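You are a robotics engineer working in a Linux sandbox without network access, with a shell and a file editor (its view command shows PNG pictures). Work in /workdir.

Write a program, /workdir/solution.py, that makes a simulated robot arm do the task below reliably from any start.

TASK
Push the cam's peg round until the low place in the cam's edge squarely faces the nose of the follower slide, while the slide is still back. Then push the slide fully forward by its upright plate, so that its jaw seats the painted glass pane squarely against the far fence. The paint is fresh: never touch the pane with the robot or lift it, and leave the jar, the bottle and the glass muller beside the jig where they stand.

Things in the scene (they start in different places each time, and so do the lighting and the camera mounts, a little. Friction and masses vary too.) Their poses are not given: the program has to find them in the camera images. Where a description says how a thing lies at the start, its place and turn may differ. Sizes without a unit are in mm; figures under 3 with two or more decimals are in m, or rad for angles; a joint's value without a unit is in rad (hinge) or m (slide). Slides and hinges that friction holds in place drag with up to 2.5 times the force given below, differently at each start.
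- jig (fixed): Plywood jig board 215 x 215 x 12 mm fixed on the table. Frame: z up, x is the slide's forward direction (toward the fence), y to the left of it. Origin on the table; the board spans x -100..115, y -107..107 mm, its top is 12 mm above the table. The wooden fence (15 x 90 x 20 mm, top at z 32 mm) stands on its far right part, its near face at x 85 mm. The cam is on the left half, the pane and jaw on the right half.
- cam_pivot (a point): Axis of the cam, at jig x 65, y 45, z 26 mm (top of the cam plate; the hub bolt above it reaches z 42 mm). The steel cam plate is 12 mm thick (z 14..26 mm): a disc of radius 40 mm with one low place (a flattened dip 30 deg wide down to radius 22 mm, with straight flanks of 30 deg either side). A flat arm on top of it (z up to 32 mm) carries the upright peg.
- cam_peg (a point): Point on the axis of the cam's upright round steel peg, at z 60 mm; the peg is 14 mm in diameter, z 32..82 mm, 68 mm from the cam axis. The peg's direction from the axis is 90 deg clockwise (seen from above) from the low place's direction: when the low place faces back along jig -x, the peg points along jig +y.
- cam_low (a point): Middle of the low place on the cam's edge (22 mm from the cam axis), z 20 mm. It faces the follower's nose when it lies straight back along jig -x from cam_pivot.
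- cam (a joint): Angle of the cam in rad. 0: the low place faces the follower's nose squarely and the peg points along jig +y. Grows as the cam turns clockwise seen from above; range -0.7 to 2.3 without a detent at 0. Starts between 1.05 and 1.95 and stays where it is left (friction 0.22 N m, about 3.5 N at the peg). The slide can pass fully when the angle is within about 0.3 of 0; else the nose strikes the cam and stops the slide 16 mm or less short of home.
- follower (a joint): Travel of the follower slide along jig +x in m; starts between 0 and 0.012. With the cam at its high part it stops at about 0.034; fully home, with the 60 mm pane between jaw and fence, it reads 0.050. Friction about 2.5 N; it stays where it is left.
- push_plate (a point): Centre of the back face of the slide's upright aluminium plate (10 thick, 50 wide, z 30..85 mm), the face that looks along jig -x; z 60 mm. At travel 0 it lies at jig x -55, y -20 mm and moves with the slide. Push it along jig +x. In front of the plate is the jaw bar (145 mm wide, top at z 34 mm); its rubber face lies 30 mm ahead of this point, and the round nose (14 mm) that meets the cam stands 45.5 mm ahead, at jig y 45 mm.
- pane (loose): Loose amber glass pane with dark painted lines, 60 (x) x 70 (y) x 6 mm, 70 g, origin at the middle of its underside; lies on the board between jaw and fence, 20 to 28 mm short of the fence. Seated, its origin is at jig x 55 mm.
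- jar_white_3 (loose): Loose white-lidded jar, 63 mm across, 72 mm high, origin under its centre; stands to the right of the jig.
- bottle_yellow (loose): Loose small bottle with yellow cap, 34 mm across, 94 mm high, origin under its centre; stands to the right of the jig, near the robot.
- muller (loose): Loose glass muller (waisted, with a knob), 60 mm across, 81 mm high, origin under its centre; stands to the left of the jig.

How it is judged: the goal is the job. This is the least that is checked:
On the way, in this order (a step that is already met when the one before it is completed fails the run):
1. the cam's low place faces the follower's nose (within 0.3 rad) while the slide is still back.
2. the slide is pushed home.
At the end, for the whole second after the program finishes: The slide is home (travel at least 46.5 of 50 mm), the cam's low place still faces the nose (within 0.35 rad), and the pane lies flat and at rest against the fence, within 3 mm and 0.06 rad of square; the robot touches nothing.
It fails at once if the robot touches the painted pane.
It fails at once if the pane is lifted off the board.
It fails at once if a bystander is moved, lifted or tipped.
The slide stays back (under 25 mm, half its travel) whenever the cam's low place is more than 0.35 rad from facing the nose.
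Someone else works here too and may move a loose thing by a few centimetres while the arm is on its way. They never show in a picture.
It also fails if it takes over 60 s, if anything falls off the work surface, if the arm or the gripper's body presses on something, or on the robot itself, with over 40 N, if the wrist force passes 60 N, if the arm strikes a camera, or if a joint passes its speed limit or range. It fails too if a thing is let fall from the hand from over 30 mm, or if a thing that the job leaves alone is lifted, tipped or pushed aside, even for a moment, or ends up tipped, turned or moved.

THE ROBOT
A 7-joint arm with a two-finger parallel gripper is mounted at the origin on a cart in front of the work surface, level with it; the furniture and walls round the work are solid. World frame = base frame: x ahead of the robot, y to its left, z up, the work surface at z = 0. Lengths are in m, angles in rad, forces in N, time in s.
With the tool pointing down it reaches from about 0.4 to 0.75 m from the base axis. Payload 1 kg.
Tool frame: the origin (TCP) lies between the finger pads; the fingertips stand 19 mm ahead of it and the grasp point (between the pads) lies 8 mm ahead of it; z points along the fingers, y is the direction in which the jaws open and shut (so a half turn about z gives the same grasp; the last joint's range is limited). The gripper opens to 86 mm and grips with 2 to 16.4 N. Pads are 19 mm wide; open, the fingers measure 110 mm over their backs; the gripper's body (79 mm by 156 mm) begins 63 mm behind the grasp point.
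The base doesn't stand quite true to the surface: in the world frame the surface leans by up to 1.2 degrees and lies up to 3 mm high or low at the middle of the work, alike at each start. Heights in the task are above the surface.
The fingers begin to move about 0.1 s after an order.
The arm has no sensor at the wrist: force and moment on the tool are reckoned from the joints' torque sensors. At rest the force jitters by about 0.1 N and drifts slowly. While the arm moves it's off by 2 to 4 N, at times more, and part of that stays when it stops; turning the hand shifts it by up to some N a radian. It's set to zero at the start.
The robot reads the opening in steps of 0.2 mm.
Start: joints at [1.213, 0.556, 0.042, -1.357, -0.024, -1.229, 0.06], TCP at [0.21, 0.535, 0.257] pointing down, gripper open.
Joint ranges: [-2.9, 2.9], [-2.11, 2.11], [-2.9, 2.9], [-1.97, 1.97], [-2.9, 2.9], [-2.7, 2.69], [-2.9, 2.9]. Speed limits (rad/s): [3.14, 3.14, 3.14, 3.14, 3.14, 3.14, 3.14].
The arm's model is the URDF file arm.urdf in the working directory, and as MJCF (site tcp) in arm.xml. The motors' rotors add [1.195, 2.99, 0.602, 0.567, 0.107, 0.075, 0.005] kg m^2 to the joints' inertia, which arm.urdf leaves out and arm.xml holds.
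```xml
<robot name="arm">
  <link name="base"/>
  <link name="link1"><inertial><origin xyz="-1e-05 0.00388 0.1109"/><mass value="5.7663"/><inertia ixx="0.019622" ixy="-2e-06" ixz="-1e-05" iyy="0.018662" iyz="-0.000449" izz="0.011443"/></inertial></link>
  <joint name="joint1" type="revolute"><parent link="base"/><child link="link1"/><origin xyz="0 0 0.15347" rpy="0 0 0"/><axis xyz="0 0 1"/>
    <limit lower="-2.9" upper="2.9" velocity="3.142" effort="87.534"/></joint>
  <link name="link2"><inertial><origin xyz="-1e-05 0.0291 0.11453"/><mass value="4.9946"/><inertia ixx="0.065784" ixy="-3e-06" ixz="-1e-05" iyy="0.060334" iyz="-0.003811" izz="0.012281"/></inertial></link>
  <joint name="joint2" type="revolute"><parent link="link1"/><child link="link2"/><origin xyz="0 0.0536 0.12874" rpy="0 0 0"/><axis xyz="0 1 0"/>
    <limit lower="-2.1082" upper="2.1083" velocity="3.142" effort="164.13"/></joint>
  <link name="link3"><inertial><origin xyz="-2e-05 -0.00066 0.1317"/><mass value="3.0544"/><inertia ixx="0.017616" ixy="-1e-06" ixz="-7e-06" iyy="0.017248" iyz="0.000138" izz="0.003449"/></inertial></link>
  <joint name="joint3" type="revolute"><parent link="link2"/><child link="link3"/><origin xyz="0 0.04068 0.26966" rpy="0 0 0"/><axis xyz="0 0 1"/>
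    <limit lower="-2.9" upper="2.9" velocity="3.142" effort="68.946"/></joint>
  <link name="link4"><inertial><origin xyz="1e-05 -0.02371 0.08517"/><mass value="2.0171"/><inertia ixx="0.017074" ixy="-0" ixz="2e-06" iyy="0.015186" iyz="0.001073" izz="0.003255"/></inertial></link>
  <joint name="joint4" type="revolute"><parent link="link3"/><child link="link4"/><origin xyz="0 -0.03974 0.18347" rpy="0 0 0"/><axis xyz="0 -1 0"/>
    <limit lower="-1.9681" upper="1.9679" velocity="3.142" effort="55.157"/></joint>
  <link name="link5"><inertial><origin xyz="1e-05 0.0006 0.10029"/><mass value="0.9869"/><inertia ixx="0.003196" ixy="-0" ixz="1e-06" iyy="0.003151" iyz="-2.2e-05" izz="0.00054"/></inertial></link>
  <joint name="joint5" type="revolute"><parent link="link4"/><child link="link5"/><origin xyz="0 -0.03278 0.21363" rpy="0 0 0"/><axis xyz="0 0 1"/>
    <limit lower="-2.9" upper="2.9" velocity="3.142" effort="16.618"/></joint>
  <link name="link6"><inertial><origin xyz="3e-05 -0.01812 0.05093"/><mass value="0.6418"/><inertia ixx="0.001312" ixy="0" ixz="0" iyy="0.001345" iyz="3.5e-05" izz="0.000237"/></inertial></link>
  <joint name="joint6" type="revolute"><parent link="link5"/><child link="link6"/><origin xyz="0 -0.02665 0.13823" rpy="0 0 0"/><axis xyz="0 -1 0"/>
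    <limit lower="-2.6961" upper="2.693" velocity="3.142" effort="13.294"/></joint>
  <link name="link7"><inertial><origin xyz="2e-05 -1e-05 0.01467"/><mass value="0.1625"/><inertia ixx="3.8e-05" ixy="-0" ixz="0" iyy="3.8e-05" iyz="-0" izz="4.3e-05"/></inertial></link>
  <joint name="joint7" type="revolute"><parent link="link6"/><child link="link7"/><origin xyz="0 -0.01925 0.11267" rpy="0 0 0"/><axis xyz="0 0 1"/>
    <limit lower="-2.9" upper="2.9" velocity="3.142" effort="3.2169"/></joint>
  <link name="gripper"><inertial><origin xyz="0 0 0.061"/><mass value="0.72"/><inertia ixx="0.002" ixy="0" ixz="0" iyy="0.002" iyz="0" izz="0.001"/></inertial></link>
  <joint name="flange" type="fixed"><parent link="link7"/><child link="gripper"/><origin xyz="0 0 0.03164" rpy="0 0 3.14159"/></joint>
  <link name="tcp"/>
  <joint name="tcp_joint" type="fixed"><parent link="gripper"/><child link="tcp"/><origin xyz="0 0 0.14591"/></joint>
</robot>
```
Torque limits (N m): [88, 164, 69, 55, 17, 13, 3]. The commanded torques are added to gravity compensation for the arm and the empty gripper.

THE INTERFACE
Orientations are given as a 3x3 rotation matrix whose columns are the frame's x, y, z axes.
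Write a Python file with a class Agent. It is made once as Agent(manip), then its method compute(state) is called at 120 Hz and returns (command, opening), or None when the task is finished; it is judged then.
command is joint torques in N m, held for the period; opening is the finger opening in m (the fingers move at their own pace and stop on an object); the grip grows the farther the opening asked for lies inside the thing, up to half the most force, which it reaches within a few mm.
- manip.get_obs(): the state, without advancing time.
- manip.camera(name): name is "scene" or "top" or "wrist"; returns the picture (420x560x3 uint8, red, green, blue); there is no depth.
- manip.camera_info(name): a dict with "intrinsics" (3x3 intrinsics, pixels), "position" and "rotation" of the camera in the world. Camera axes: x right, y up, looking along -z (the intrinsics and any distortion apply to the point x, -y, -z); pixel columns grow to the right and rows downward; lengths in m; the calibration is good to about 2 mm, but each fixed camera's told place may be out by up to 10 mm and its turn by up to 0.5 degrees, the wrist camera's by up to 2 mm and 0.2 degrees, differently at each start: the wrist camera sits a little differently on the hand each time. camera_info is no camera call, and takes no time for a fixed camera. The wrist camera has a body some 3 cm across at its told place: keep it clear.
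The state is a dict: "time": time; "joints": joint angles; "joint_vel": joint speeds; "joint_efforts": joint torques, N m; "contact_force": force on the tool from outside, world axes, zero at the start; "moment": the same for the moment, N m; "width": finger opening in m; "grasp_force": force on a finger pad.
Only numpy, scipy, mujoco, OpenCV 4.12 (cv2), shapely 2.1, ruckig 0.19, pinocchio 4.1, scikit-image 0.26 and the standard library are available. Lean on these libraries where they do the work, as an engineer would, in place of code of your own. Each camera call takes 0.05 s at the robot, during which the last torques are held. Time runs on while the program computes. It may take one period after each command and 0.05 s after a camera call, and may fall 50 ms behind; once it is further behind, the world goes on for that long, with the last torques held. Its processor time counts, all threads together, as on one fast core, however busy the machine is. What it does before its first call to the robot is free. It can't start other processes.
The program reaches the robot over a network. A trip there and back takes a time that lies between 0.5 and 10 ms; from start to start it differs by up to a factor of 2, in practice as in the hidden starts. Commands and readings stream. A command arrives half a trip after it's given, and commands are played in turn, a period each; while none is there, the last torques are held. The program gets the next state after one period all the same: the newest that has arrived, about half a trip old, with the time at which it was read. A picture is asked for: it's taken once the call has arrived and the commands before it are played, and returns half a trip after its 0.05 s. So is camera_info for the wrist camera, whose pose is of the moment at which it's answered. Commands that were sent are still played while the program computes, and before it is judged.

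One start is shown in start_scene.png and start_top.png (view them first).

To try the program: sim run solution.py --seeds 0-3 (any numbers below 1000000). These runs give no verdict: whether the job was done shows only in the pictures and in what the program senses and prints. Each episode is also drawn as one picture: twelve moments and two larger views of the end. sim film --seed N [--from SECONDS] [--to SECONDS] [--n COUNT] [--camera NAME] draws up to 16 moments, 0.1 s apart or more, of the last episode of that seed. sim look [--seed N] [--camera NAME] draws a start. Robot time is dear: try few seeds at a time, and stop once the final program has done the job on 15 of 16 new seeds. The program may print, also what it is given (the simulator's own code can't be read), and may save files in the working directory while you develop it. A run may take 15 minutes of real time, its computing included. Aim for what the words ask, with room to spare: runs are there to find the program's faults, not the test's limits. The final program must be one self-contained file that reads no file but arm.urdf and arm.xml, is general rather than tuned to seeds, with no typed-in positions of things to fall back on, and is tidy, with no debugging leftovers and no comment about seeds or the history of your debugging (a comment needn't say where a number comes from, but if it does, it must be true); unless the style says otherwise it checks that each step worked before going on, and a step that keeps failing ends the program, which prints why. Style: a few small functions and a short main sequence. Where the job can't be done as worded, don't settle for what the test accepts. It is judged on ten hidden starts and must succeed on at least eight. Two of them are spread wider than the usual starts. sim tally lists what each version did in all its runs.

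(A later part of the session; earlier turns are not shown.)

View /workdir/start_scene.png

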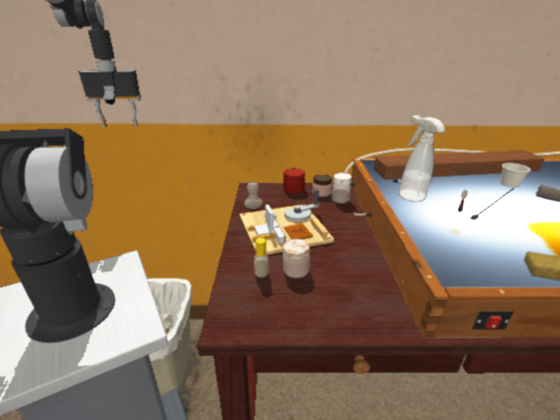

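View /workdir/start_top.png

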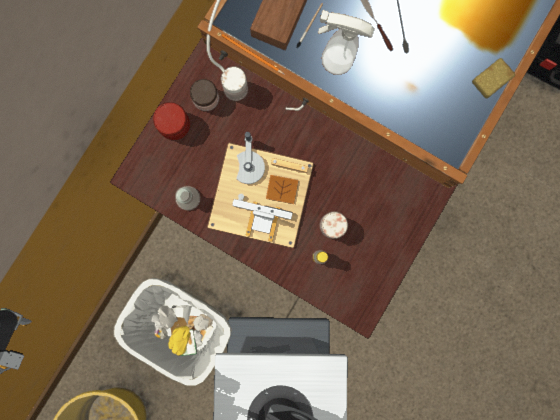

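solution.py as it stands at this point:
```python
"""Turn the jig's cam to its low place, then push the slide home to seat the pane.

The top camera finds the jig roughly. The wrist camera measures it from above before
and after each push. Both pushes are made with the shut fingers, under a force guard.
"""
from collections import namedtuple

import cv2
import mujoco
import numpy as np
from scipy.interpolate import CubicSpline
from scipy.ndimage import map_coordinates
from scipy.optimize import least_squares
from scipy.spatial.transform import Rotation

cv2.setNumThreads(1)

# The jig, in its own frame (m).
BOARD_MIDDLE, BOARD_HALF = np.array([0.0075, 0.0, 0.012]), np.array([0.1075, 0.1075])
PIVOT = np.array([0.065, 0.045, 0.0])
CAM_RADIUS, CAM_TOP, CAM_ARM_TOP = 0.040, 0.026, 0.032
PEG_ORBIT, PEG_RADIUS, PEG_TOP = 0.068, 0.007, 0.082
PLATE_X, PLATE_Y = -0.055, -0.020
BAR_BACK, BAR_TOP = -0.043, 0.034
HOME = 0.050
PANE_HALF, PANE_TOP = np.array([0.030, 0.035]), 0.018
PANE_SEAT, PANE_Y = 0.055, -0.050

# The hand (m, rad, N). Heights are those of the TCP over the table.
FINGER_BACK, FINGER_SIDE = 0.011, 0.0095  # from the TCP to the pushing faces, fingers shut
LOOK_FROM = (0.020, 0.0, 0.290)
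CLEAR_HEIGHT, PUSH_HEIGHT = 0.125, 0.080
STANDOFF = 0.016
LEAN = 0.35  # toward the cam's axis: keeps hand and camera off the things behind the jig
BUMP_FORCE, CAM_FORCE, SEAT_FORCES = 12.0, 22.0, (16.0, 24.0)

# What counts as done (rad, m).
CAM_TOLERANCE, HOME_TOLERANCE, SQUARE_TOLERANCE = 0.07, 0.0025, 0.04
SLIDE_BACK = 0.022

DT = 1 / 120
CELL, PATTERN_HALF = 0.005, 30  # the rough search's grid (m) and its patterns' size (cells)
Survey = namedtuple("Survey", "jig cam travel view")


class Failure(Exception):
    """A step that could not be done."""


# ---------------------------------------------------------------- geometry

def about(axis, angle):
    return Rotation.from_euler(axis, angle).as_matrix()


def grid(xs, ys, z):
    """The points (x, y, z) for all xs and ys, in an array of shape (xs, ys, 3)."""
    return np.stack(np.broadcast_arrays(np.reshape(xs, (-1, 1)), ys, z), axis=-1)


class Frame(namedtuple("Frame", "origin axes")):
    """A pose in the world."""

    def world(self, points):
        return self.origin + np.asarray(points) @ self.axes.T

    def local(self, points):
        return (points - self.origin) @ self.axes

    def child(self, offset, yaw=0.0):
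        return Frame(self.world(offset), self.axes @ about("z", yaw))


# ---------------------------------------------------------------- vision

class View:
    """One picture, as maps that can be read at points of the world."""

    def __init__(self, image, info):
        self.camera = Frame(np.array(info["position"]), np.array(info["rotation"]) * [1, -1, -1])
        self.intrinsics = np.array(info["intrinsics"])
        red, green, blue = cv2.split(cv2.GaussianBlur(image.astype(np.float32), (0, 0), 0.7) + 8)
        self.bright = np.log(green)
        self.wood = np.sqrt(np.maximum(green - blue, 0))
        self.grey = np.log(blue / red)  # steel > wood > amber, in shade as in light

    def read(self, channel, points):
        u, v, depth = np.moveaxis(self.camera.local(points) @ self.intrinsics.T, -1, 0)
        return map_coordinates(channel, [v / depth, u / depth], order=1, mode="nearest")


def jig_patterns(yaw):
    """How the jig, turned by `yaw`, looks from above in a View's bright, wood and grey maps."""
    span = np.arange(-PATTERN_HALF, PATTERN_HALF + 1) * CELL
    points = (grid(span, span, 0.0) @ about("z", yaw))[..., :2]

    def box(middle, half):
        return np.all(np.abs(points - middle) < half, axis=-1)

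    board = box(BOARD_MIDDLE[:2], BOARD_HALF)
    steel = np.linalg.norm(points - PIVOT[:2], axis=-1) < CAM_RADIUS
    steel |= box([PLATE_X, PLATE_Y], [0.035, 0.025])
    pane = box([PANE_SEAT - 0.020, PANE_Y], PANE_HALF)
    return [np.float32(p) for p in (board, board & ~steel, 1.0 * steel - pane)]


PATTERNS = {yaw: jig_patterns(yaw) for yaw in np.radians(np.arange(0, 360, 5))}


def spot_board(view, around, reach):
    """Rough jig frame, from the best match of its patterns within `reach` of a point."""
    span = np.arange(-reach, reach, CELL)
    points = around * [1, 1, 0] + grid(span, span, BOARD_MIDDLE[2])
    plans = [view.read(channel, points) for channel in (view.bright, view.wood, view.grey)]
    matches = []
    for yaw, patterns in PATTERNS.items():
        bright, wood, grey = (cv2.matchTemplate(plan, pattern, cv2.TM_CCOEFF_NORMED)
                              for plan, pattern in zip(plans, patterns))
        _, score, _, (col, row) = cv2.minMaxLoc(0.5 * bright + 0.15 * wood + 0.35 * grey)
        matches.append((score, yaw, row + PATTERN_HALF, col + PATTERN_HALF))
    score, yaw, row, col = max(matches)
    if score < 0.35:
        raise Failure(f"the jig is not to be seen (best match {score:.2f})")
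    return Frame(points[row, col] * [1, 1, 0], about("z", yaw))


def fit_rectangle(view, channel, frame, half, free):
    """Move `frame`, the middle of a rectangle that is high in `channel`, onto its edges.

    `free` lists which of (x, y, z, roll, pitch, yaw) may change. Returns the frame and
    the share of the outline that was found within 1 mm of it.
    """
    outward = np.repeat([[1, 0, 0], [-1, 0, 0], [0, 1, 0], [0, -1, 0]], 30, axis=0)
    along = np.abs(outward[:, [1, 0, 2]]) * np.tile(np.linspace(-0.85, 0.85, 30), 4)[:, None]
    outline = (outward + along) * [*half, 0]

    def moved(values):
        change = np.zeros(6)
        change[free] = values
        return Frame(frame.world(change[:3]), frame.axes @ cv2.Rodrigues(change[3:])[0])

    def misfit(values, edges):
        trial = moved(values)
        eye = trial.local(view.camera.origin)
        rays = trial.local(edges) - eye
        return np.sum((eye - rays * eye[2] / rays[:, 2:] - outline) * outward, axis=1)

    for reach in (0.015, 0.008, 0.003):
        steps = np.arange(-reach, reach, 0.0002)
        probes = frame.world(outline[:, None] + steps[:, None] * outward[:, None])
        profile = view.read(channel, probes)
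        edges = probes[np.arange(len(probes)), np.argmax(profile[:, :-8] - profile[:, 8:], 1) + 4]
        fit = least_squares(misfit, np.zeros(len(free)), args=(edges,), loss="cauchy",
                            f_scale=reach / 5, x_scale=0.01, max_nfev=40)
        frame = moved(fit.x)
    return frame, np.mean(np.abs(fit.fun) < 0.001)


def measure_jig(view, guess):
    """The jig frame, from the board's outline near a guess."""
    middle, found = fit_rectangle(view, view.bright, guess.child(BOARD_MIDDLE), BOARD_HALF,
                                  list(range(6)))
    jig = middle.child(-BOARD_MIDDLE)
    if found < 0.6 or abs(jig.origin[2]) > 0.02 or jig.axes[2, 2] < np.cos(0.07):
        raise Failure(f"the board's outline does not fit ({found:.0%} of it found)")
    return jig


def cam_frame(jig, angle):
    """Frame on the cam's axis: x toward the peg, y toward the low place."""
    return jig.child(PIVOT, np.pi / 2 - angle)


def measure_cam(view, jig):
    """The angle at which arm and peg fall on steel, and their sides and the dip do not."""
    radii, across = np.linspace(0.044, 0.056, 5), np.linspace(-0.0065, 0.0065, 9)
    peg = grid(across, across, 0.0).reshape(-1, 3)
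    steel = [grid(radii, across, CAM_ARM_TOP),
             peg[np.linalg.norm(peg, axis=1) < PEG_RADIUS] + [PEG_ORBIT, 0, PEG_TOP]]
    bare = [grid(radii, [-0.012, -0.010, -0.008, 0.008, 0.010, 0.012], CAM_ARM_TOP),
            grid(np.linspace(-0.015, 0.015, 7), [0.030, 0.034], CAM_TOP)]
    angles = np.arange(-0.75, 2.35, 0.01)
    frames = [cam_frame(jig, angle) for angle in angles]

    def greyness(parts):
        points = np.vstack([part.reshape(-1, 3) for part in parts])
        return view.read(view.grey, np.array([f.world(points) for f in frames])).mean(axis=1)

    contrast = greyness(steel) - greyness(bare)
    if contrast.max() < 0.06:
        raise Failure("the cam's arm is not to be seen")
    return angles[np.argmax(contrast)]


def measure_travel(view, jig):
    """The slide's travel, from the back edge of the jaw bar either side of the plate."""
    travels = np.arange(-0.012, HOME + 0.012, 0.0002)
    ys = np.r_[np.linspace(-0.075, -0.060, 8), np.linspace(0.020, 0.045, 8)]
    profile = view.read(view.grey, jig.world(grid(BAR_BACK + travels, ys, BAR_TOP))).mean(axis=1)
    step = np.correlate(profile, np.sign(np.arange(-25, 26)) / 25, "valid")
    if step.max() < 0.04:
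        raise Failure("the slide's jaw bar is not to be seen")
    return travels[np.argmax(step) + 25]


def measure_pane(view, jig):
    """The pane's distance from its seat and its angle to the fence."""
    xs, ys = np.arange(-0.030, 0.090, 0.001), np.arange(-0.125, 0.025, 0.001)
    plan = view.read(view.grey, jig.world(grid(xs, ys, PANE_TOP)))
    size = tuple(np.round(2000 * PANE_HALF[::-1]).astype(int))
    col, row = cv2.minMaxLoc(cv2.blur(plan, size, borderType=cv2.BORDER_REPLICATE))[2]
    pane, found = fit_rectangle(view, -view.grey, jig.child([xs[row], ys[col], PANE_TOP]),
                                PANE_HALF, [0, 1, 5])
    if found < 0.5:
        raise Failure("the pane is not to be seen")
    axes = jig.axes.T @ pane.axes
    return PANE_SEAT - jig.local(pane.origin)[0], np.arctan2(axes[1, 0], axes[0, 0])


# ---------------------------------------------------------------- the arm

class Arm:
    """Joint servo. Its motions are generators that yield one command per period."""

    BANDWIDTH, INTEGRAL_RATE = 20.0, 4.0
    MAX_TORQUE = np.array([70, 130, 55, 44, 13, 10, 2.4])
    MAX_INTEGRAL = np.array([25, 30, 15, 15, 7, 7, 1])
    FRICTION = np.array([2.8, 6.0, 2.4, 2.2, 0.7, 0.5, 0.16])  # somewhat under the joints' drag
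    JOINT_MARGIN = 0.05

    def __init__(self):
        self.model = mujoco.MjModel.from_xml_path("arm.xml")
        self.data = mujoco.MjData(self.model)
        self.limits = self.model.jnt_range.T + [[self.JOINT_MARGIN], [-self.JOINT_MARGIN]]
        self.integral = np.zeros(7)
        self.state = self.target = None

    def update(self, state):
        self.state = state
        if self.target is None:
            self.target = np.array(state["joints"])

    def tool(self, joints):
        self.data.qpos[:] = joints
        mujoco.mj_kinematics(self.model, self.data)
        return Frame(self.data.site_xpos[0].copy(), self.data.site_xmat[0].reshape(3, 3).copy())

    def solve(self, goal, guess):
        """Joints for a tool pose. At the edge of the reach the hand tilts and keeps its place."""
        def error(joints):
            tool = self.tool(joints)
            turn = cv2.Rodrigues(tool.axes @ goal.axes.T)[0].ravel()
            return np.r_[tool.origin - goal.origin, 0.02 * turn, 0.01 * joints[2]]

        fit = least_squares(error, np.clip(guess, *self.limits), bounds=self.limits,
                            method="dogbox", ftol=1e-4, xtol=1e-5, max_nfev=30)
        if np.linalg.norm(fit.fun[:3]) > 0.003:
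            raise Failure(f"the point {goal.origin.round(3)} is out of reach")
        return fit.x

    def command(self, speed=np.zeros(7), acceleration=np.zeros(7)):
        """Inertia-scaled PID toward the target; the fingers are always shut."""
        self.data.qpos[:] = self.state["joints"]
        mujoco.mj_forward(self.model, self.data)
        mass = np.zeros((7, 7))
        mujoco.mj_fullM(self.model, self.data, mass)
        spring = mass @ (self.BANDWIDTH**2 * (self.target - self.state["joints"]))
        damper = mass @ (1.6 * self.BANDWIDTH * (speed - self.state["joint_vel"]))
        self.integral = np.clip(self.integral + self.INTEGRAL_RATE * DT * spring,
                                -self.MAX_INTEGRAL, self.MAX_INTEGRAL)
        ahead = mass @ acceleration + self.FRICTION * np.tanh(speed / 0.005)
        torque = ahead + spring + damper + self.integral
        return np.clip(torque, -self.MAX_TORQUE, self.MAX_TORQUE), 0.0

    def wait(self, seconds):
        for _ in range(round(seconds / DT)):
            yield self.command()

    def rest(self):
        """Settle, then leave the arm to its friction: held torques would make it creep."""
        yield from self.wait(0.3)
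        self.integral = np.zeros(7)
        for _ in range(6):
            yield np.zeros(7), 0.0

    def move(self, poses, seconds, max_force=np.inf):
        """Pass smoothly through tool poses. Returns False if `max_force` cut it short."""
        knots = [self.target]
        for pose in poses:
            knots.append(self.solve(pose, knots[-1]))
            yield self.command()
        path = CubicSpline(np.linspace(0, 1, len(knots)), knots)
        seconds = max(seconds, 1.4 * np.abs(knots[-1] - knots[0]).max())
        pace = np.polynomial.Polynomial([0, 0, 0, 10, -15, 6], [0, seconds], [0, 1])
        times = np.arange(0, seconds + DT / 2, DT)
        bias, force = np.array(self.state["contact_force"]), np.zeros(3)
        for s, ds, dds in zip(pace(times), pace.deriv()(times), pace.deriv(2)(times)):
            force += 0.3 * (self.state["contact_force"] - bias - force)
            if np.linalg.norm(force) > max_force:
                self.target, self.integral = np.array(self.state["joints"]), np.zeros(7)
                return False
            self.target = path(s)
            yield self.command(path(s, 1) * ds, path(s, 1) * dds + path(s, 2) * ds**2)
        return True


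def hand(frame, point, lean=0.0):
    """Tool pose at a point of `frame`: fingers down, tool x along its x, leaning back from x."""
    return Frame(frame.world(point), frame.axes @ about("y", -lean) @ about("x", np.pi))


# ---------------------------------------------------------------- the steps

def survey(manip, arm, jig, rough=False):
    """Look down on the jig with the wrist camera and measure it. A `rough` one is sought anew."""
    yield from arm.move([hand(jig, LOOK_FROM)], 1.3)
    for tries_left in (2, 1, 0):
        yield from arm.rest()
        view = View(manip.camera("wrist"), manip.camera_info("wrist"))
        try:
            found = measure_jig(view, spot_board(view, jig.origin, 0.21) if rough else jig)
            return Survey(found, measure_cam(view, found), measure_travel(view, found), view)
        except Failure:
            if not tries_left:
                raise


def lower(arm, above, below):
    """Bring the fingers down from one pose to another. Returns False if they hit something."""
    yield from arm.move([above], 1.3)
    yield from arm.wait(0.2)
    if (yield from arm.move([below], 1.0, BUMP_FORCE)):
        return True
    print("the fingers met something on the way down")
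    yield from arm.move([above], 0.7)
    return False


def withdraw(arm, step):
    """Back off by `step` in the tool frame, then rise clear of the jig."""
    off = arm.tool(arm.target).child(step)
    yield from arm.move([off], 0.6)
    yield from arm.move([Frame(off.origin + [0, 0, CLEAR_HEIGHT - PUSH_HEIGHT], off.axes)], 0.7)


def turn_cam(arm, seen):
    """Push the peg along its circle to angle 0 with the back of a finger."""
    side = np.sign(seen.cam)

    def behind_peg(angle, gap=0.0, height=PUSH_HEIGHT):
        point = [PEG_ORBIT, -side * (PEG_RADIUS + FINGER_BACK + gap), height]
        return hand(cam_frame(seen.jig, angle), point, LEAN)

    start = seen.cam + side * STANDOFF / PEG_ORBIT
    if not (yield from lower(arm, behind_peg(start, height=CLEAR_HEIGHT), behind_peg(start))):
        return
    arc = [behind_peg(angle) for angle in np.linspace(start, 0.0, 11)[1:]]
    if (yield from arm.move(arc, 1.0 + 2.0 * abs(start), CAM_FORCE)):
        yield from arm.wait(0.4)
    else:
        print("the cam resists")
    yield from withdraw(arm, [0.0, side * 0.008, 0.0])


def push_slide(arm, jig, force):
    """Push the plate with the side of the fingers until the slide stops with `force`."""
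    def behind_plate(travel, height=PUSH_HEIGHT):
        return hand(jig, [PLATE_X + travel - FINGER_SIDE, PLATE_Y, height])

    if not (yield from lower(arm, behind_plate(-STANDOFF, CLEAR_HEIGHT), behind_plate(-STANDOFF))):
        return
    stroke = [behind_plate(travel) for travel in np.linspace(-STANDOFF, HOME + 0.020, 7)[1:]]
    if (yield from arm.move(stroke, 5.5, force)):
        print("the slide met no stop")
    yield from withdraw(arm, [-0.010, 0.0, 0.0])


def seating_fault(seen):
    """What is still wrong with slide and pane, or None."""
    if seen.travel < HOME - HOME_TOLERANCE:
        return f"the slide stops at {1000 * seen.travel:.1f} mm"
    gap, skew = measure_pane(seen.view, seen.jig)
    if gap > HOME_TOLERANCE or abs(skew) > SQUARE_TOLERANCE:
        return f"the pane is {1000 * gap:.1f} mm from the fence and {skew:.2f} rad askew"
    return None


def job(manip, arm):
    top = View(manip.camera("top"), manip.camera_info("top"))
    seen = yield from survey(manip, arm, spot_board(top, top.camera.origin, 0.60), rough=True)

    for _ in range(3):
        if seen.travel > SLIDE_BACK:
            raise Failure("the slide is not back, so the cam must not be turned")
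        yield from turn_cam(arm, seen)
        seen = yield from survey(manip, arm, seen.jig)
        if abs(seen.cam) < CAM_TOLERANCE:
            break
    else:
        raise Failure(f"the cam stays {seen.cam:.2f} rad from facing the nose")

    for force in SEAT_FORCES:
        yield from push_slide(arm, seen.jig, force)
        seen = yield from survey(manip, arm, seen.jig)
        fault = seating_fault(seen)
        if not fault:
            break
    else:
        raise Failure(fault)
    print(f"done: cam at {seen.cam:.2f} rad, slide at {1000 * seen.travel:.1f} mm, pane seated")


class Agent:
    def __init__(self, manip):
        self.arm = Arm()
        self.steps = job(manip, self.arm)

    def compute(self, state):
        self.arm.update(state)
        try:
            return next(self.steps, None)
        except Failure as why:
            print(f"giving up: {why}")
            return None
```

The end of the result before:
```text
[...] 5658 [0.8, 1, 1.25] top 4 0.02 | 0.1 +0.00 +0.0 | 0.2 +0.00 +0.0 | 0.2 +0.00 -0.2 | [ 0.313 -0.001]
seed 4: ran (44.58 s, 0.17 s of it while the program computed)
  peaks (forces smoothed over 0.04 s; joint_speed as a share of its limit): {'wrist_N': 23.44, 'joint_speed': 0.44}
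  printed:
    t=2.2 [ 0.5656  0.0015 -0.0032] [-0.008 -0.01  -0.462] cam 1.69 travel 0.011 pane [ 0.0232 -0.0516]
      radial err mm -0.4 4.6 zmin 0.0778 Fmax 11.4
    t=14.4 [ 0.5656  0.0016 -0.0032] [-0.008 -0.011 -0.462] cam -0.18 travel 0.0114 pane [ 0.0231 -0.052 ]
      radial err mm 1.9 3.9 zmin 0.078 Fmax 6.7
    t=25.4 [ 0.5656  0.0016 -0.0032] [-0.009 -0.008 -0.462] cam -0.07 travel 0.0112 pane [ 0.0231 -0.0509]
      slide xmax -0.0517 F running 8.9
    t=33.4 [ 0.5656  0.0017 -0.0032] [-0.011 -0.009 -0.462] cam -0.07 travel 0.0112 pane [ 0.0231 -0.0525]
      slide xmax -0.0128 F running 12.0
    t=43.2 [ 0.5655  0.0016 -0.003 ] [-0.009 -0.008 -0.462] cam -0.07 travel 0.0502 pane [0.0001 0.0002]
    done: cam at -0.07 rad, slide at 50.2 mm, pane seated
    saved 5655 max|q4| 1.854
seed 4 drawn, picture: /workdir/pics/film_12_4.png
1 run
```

```bash
cd /workdir; python3 - <<'E'
s=open('solution.py').read()
s=s.replace('''def turn_cam(arm, seen):
    """Push the peg along its circle to angle 0 with the back of a finger."""''','''def turn_cam(arm, seen, overrun):
    """Push the peg along its circle, to `overrun` past angle 0, with the back of a finger."""''')
s=s.replace("np.linspace(start, 0.0, 11)","np.linspace(start, -side * overrun, 11)")
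s=s.replace("    for _ in range(3):\n        if seen.travel","    for overrun in CAM_OVERRUNS:\n        if seen.travel").replace("turn_cam(arm, seen)\n","turn_cam(arm, seen, overrun)\n")
s=s.replace("BUMP_FORCE, CAM_FORCE, SEAT_FORCES = 12.0, 22.0, (16.0, 24.0)","BUMP_FORCE, CAM_FORCE = 12.0, 22.0\nCAM_OVERRUNS, SEAT_FORCES = (0.0, 0.04, 0.07), (16.0, 24.0)  # one for each attempt")
s=s.replace("= 0.07, 0.0025, 0.04","= 0.08, 0.0025, 0.04").replace("if gap > HOME_TOLERANCE","if abs(gap) > HOME_TOLERANCE")
open('solution.py','w').write(s)
E
sed -n '1,50p;275,400p' solution.py; awk 'length>100' solution.py; sim run solution.py --seeds 1001-1004
```

```text
"""Turn the jig's cam to its low place, then push the slide home to seat the pane.

The top camera finds the jig roughly. The wrist camera measures it from above before
and after each push. Both pushes are made with the shut fingers, under a force guard.
"""
from collections import namedtuple

import cv2
import mujoco
import numpy as np
from scipy.interpolate import CubicSpline
from scipy.ndimage import map_coordinates
from scipy.optimize import least_squares
from scipy.spatial.transform import Rotation

cv2.setNumThreads(1)

# The jig, in its own frame (m).
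BOARD_MIDDLE, BOARD_HALF = np.array([0.0075, 0.0, 0.012]), np.array([0.1075, 0.1075])
PIVOT = np.array([0.065, 0.045, 0.0])
CAM_RADIUS, CAM_TOP, CAM_ARM_TOP = 0.040, 0.026, 0.032
PEG_ORBIT, PEG_RADIUS, PEG_TOP = 0.068, 0.007, 0.082
PLATE_X, PLATE_Y = -0.055, -0.020
BAR_BACK, BAR_TOP = -0.043, 0.034
HOME = 0.050
PANE_HALF, PANE_TOP = np.array([0.030, 0.035]), 0.018
PANE_SEAT, PANE_Y = 0.055, -0.050

# The hand (m, rad, N). Heights are those of the TCP over the table.
FINGER_BACK, FINGER_SIDE = 0.011, 0.0095  # from the TCP to the pushing faces, fingers shut
LOOK_FROM = (0.020, 0.0, 0.290)
CLEAR_HEIGHT, PUSH_HEIGHT = 0.125, 0.080
STANDOFF = 0.016
LEAN = 0.35  # toward the cam's axis: keeps hand and camera off the things behind the jig
BUMP_FORCE, CAM_FORCE = 12.0, 22.0
CAM_OVERRUNS, SEAT_FORCES = (0.0, 0.04, 0.07), (16.0, 24.0)  # one for each attempt

# What counts as done (rad, m).
CAM_TOLERANCE, HOME_TOLERANCE, SQUARE_TOLERANCE = 0.08, 0.0025, 0.04
SLIDE_BACK = 0.022

DT = 1 / 120
CELL, PATTERN_HALF = 0.005, 30  # the rough search's grid (m) and its patterns' size (cells)
Survey = namedtuple("Survey", "jig cam travel view")


class Failure(Exception):
    """A step that could not be done."""



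    def wait(self, seconds):
        for _ in range(round(seconds / DT)):
            yield self.command()

    def rest(self):
        """Settle, then leave the arm to its friction: held torques would make it creep."""
        yield from self.wait(0.3)
        self.integral = np.zeros(7)
        for _ in range(6):
            yield np.zeros(7), 0.0

    def move(self, poses, seconds, max_force=np.inf):
        """Pass smoothly through tool poses. Returns False if `max_force` cut it short."""
        knots = [self.target]
        for pose in poses:
            knots.append(self.solve(pose, knots[-1]))
            yield self.command()
        path = CubicSpline(np.linspace(0, 1, len(knots)), knots)
        seconds = max(seconds, 1.4 * np.abs(knots[-1] - knots[0]).max())
        pace = np.polynomial.Polynomial([0, 0, 0, 10, -15, 6], [0, seconds], [0, 1])
        times = np.arange(0, seconds + DT / 2, DT)
        bias, force = np.array(self.state["contact_force"]), np.zeros(3)
        for s, ds, dds in zip(pace(times), pace.deriv()(times), pace.deriv(2)(times)):
            force += 0.3 * (self.state["contact_force"] - bias - force)
            if np.linalg.norm(force) > max_force:
                self.target, self.integral = np.array(self.state["joints"]), np.zeros(7)
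                return False
            self.target = path(s)
            yield self.command(path(s, 1) * ds, path(s, 1) * dds + path(s, 2) * ds**2)
        return True


def hand(frame, point, lean=0.0):
    """Tool pose at a point of `frame`: fingers down, tool x along its x, leaning back from x."""
    return Frame(frame.world(point), frame.axes @ about("y", -lean) @ about("x", np.pi))


# ---------------------------------------------------------------- the steps

def survey(manip, arm, jig, rough=False):
    """Look down on the jig with the wrist camera and measure it. A `rough` one is sought anew."""
    yield from arm.move([hand(jig, LOOK_FROM)], 1.3)
    for tries_left in (2, 1, 0):
        yield from arm.rest()
        view = View(manip.camera("wrist"), manip.camera_info("wrist"))
        try:
            found = measure_jig(view, spot_board(view, jig.origin, 0.21) if rough else jig)
            return Survey(found, measure_cam(view, found), measure_travel(view, found), view)
        except Failure:
            if not tries_left:
                raise


def lower(arm, above, below):
    """Bring the fingers down from one pose to another. Returns False if they hit something."""
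    yield from arm.move([above], 1.3)
    yield from arm.wait(0.2)
    if (yield from arm.move([below], 1.0, BUMP_FORCE)):
        return True
    print("the fingers met something on the way down")
    yield from arm.move([above], 0.7)
    return False


def withdraw(arm, step):
    """Back off by `step` in the tool frame, then rise clear of the jig."""
    off = arm.tool(arm.target).child(step)
    yield from arm.move([off], 0.6)
    yield from arm.move([Frame(off.origin + [0, 0, CLEAR_HEIGHT - PUSH_HEIGHT], off.axes)], 0.7)


def turn_cam(arm, seen, overrun):
    """Push the peg along its circle, to `overrun` past angle 0, with the back of a finger."""
    side = np.sign(seen.cam)

    def behind_peg(angle, gap=0.0, height=PUSH_HEIGHT):
        point = [PEG_ORBIT, -side * (PEG_RADIUS + FINGER_BACK + gap), height]
        return hand(cam_frame(seen.jig, angle), point, LEAN)

    start = seen.cam + side * STANDOFF / PEG_ORBIT
    if not (yield from lower(arm, behind_peg(start, height=CLEAR_HEIGHT), behind_peg(start))):
        return
    arc = [behind_peg(angle) for angle in np.linspace(start, -side * overrun, 11)[1:]]
    if (yield from arm.move(arc, 1.0 + 2.0 * abs(start), CAM_FORCE)):
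        yield from arm.wait(0.4)
    else:
        print("the cam resists")
    yield from withdraw(arm, [0.0, side * 0.008, 0.0])


def push_slide(arm, jig, force):
    """Push the plate with the side of the fingers until the slide stops with `force`."""
    def behind_plate(travel, height=PUSH_HEIGHT):
        return hand(jig, [PLATE_X + travel - FINGER_SIDE, PLATE_Y, height])

    if not (yield from lower(arm, behind_plate(-STANDOFF, CLEAR_HEIGHT), behind_plate(-STANDOFF))):
        return
    stroke = [behind_plate(travel) for travel in np.linspace(-STANDOFF, HOME + 0.020, 7)[1:]]
    if (yield from arm.move(stroke, 5.5, force)):
        print("the slide met no stop")
    yield from withdraw(arm, [-0.010, 0.0, 0.0])


def seating_fault(seen):
    """What is still wrong with slide and pane, or None."""
    if seen.travel < HOME - HOME_TOLERANCE:
        return f"the slide stops at {1000 * seen.travel:.1f} mm"
    gap, skew = measure_pane(seen.view, seen.jig)
    if abs(gap) > HOME_TOLERANCE or abs(skew) > SQUARE_TOLERANCE:
        return f"the pane is {1000 * gap:.1f} mm from the fence and {skew:.2f} rad askew"
    return None


def job(manip, arm):
    top = View(manip.camera("top"), manip.camera_info("top"))
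    seen = yield from survey(manip, arm, spot_board(top, top.camera.origin, 0.60), rough=True)

    for overrun in CAM_OVERRUNS:
        if seen.travel > SLIDE_BACK:
            raise Failure("the slide is not back, so the cam must not be turned")
        yield from turn_cam(arm, seen, overrun)
        seen = yield from survey(manip, arm, seen.jig)
        if abs(seen.cam) < CAM_TOLERANCE:
            break
    else:
seed 1001: ran (25.09 s, 0.28 s of it while the program computed)
  peaks (forces smoothed over 0.04 s; joint_speed as a share of its limit): {'wrist_N': 15.86, 'joint_speed': 0.44}
  printed:
    done: cam at 0.00 rad, slide at 50.0 mm, pane seated
seed 1002: ran (24.96 s, 0.18 s of it while the program computed)
  peaks (forces smoothed over 0.04 s; joint_speed as a share of its limit): {'wrist_N': 16.96, 'joint_speed': 0.44}
  printed:
    done: cam at 0.00 rad, slide at 49.6 mm, pane seated
seed 1003: ran (26.1 s, 0.19 s of it while the program computed)
  peaks (forces smoothed over 0.04 s; joint_speed as a share of its limit): {'wrist_N': 16.01, 'joint_speed': 0.46}
  printed:
    done: cam at -0.01 rad, slide at 50.2 mm, pane seated
seed 1004: ran (25.91 s, 0.17 s of it while the program computed)
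  peaks (forces smoothed over 0.04 s; joint_speed as a share of its limit): {'wrist_N': 14.87, 'joint_speed': 0.44}
  printed:
    done: cam at -0.01 rad, slide at 49.8 mm, pane seated
seed 1001 drawn, picture: /workdir/pics/film_16_1001.png
seed 1002 drawn, picture: /workdir/pics/film_16_1002.png
seed 1003 drawn, picture: /workdir/pics/film_16_1003.png
seed 1004 drawn, picture: /workdir/pics/film_16_1004.png
4 run
```

```bash
cd /workdir; sed -i 's/def behind_peg(angle, gap=0.0, height/def behind_peg(angle, height/; s/FINGER_BACK + gap)/FINGER_BACK)/' solution.py; python3 -m pyflakes solution.py 2>/dev/null; sim run solution.py --seeds 2001-2004 | grep -v printed; sim run solution.py --seeds 2005-2008 | grep -v printed
```

```text
seed 2001: ran (24.92 s, 0.26 s of it while the program computed)
  peaks (forces smoothed over 0.04 s; joint_speed as a share of its limit): {'wrist_N': 15.04, 'joint_speed': 0.44}
    done: cam at 0.00 rad, slide at 49.8 mm, pane seated
seed 2002: ran (24.44 s, 0.13 s of it while the program computed)
  peaks (forces smoothed over 0.04 s; joint_speed as a share of its limit): {'wrist_N': 14.9, 'joint_speed': 0.44}
    done: cam at 0.03 rad, slide at 49.6 mm, pane seated
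seed 2003: ran (26.13 s, 0.16 s of it while the program computed)
  peaks (forces smoothed over 0.04 s; joint_speed as a share of its limit): {'wrist_N': 17.38, 'joint_speed': 0.46}
    done: cam at 0.01 rad, slide at 49.8 mm, pane seated
seed 2004: ran (25.47 s, 0.14 s of it while the program computed)
  peaks (forces smoothed over 0.04 s; joint_speed as a share of its limit): {'wrist_N': 16.28, 'joint_speed': 0.44}
    done: cam at 0.02 rad, slide at 50.0 mm, pane seated
seed 2001 drawn, picture: /workdir/pics/film_20_2001.png
seed 2002 drawn, picture: /workdir/pics/film_20_2002.png
seed 2003 drawn, picture: /workdir/pics/film_20_2003.png
seed 2004 drawn, picture: /workdir/pics/film_20_2004.png
4 run
seed 2005: ran (24.94 s, 0.31 s of it while the program computed)
  peaks (forces smoothed over 0.04 s; joint_speed as a share of its limit): {'wrist_N': 13.78, 'joint_speed': 0.44}
    done: cam at 0.04 rad, slide at 50.2 mm, pane seated
seed 2006: ran (25.35 s, 0.28 s of it while the program computed)
  peaks (forces smoothed over 0.04 s; joint_speed as a share of its limit): {'wrist_N': 14.11, 'joint_speed': 0.44}
    done: cam at 0.00 rad, slide at 50.2 mm, pane seated
seed 2007: ran (25.12 s, 0.21 s of it while the program computed)
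  peaks (forces smoothed over 0.04 s; joint_speed as a share of its limit): {'wrist_N': 14.82, 'joint_speed': 0.44}
    done: cam at 0.01 rad, slide at 50.0 mm, pane seated
seed 2008: ran (24.82 s, 0.17 s of it while the program computed)
  peaks (forces smoothed over 0.04 s; joint_speed as a share of its limit): {'wrist_N': 14.77, 'joint_speed': 0.44}
    done: cam at -0.02 rad, slide at 49.8 mm, pane seated
seed 2005 drawn, picture: /workdir/pics/film_24_2005.png
seed 2006 drawn, picture: /workdir/pics/film_24_2006.png
seed 2007 drawn, picture: /workdir/pics/film_24_2007.png
seed 2008 drawn, picture: /workdir/pics/film_24_2008.png
4 run
```

```bash
cd /workdir; sim run solution.py --seeds 2009-2012 | grep -v printed; sim run solution.py --seeds 2013-2016 | grep -v printed; sim tally
python3 - <<'E'
import cv2,glob,numpy as np
F=sorted(glob.glob('pics/film_*_20??.png'),key=lambda f:f[-8:])
I=[cv2.resize(cv2.imread(f)[700:1080,30:600],None,fx=.8,fy=.8,interpolation=cv2.INTER_AREA) for f in F]
cv2.imwrite('m.png',np.vstack([np.hstack(I[i:i+4]) for i in range(0,16,4)]))
J=[]
for f in F:
    a=cv2.imread(f); J.append(cv2.resize(np.hstack([a[80:180,100:220],a[530:630,1000:1120]]),None,fx=2,fy=2,interpolation=cv2.INTER_CUBIC))
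cv2.imwrite('m2.png',np.vstack([np.hstack(J[i:i+4]) for i in range(0,16,4)]))
E
```

View /workdir/m.png

View /workdir/m2.png

```text
seed 2009: ran (24.73 s, 0.31 s of it while the program computed)
  peaks (forces smoothed over 0.04 s; joint_speed as a share of its limit): {'wrist_N': 15.64, 'joint_speed': 0.44}
    done: cam at 0.00 rad, slide at 50.0 mm, pane seated
seed 2010: ran (24.77 s, 0.23 s of it while the program computed)
  peaks (forces smoothed over 0.04 s; joint_speed as a share of its limit): {'wrist_N': 15.19, 'joint_speed': 0.44}
    giving up: the pane is not to be seen
seed 2011: ran (25.2 s, 0.18 s of it while the program computed)
  peaks (forces smoothed over 0.04 s; joint_speed as a share of its limit): {'wrist_N': 15.57, 'joint_speed': 0.44}
    done: cam at 0.02 rad, slide at 50.2 mm, pane seated
seed 2012: ran (25.48 s, 0.19 s of it while the program computed)
  peaks (forces smoothed over 0.04 s; joint_speed as a share of its limit): {'wrist_N': 14.38, 'joint_speed': 0.44}
    done: cam at 0.00 rad, slide at 50.0 mm, pane seated
seed 2009 drawn, picture: /workdir/pics/film_28_2009.png
seed 2010 drawn, picture: /workdir/pics/film_28_2010.png
seed 2011 drawn, picture: /workdir/pics/film_28_2011.png
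seed 2012 drawn, picture: /workdir/pics/film_28_2012.png
4 run
seed 2013: ran (24.55 s, 0.21 s of it while the program computed)
  peaks (forces smoothed over 0.04 s; joint_speed as a share of its limit): {'wrist_N': 15.38, 'joint_speed': 0.44}
    done: cam at 0.03 rad, slide at 50.0 mm, pane seated
seed 2014: ran (25.87 s, 0.14 s of it while the program computed)
  peaks (forces smoothed over 0.04 s; joint_speed as a share of its limit): {'wrist_N': 15.87, 'joint_speed': 0.47}
    done: cam at 0.01 rad, slide at 50.2 mm, pane seated
seed 2015: ran (25.22 s, 0.21 s of it while the program computed)
  peaks (forces smoothed over 0.04 s; joint_speed as a share of its limit): {'wrist_N': 14.9, 'joint_speed': 0.44}
    done: cam at 0.01 rad, slide at 49.8 mm, pane seated
seed 2016: ran (24.12 s, 0.22 s of it while the program computed)
  peaks (forces smoothed over 0.04 s; joint_speed as a share of its limit): {'wrist_N': 14.53, 'joint_speed': 0.44}
    done: cam at 0.01 rad, slide at 50.2 mm, pane seated
seed 2013 drawn, picture: /workdir/pics/film_32_2013.png
seed 2014 drawn, picture: /workdir/pics/film_32_2014.png
seed 2015 drawn, picture: /workdir/pics/film_32_2015.png
seed 2016 drawn, picture: /workdir/pics/film_32_2016.png
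4 run
version 1, dev/p0.py: 1 runs, on seeds 0; peak wrist force 1 N, highest fall 0 mm, largest shift of a thing to be left alone 0 mm
version 2, dev/p1.py: 3 runs, on seeds 9-11; peak wrist force 0 N, highest fall 0 mm, largest shift of a thing to be left alone 0 mm
version 3, dev/p1.py: 2 runs, on seeds 10-11; peak wrist force 1 N, highest fall 0 mm, largest shift of a thing to be left alone 0 mm
version 4, dev/run.py: 1 runs, on seeds 11; peak wrist force 12 N, highest fall 0 mm, largest shift of a thing to be left alone 0 mm
version 5, dev/run.py: 4 runs, on seeds 6,9-10,15; peak wrist force 16 N, highest fall 0 mm, largest shift of a thing to be left alone 0 mm
version 6, dev/run.py: 1 runs, on seeds 4; peak wrist force 23 N, highest fall 0 mm, largest shift of a thing to be left alone 0 mm
version 7, solution.py: 4 runs, on seeds 1001-1004; peak wrist force 17 N, highest fall 0 mm, largest shift of a thing to be left alone 0 mm
version 8, solution.py as it stands: 16 runs, on seeds 2001-2016; peak wrist force 17 N, highest fall 0 mm, largest shift of a thing to be left alone 0 mm
```

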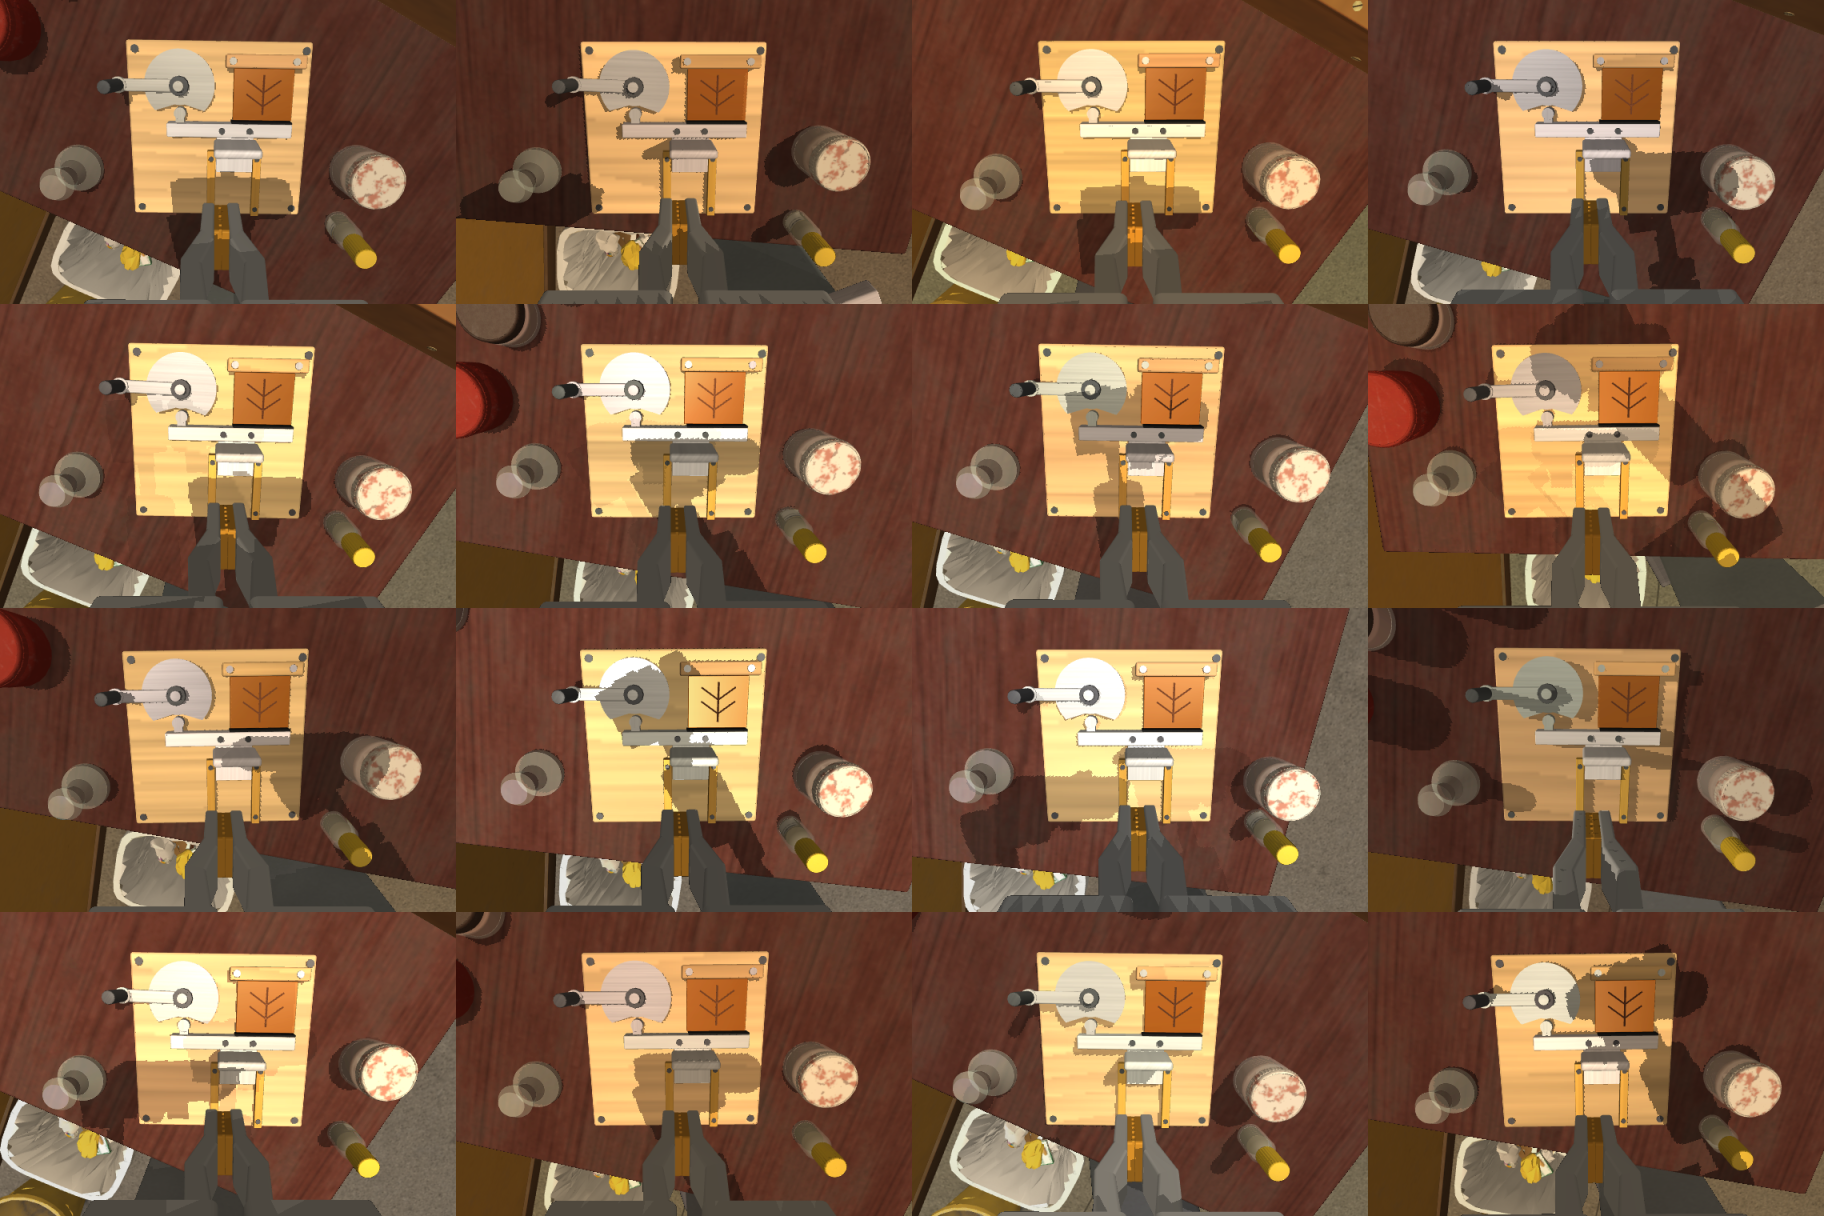

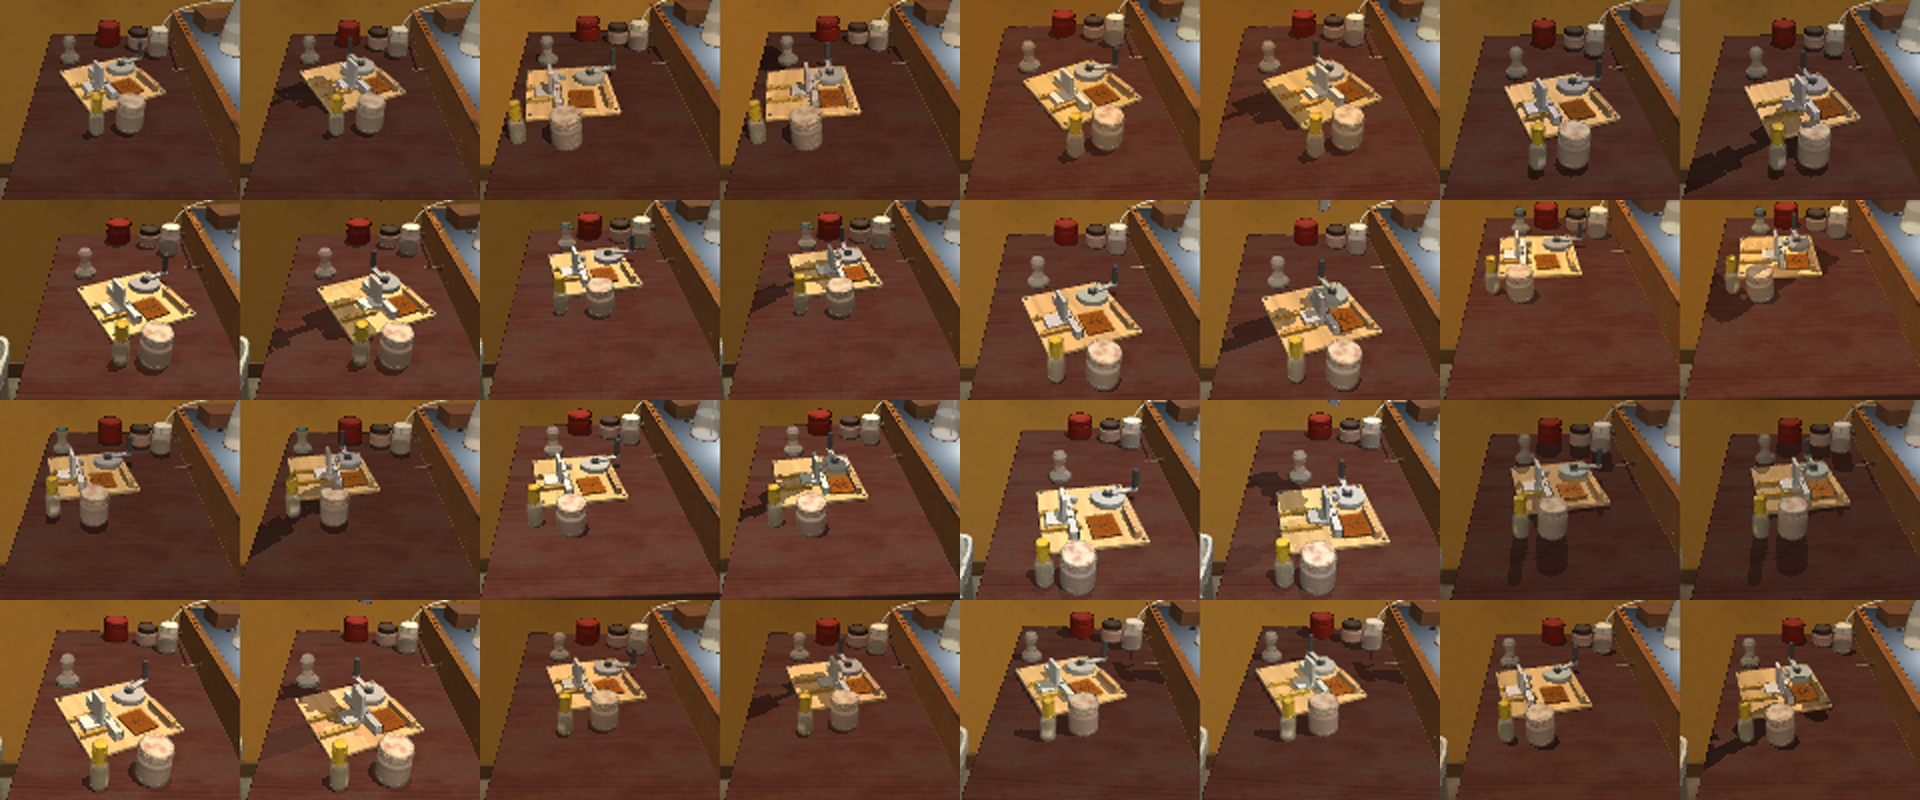

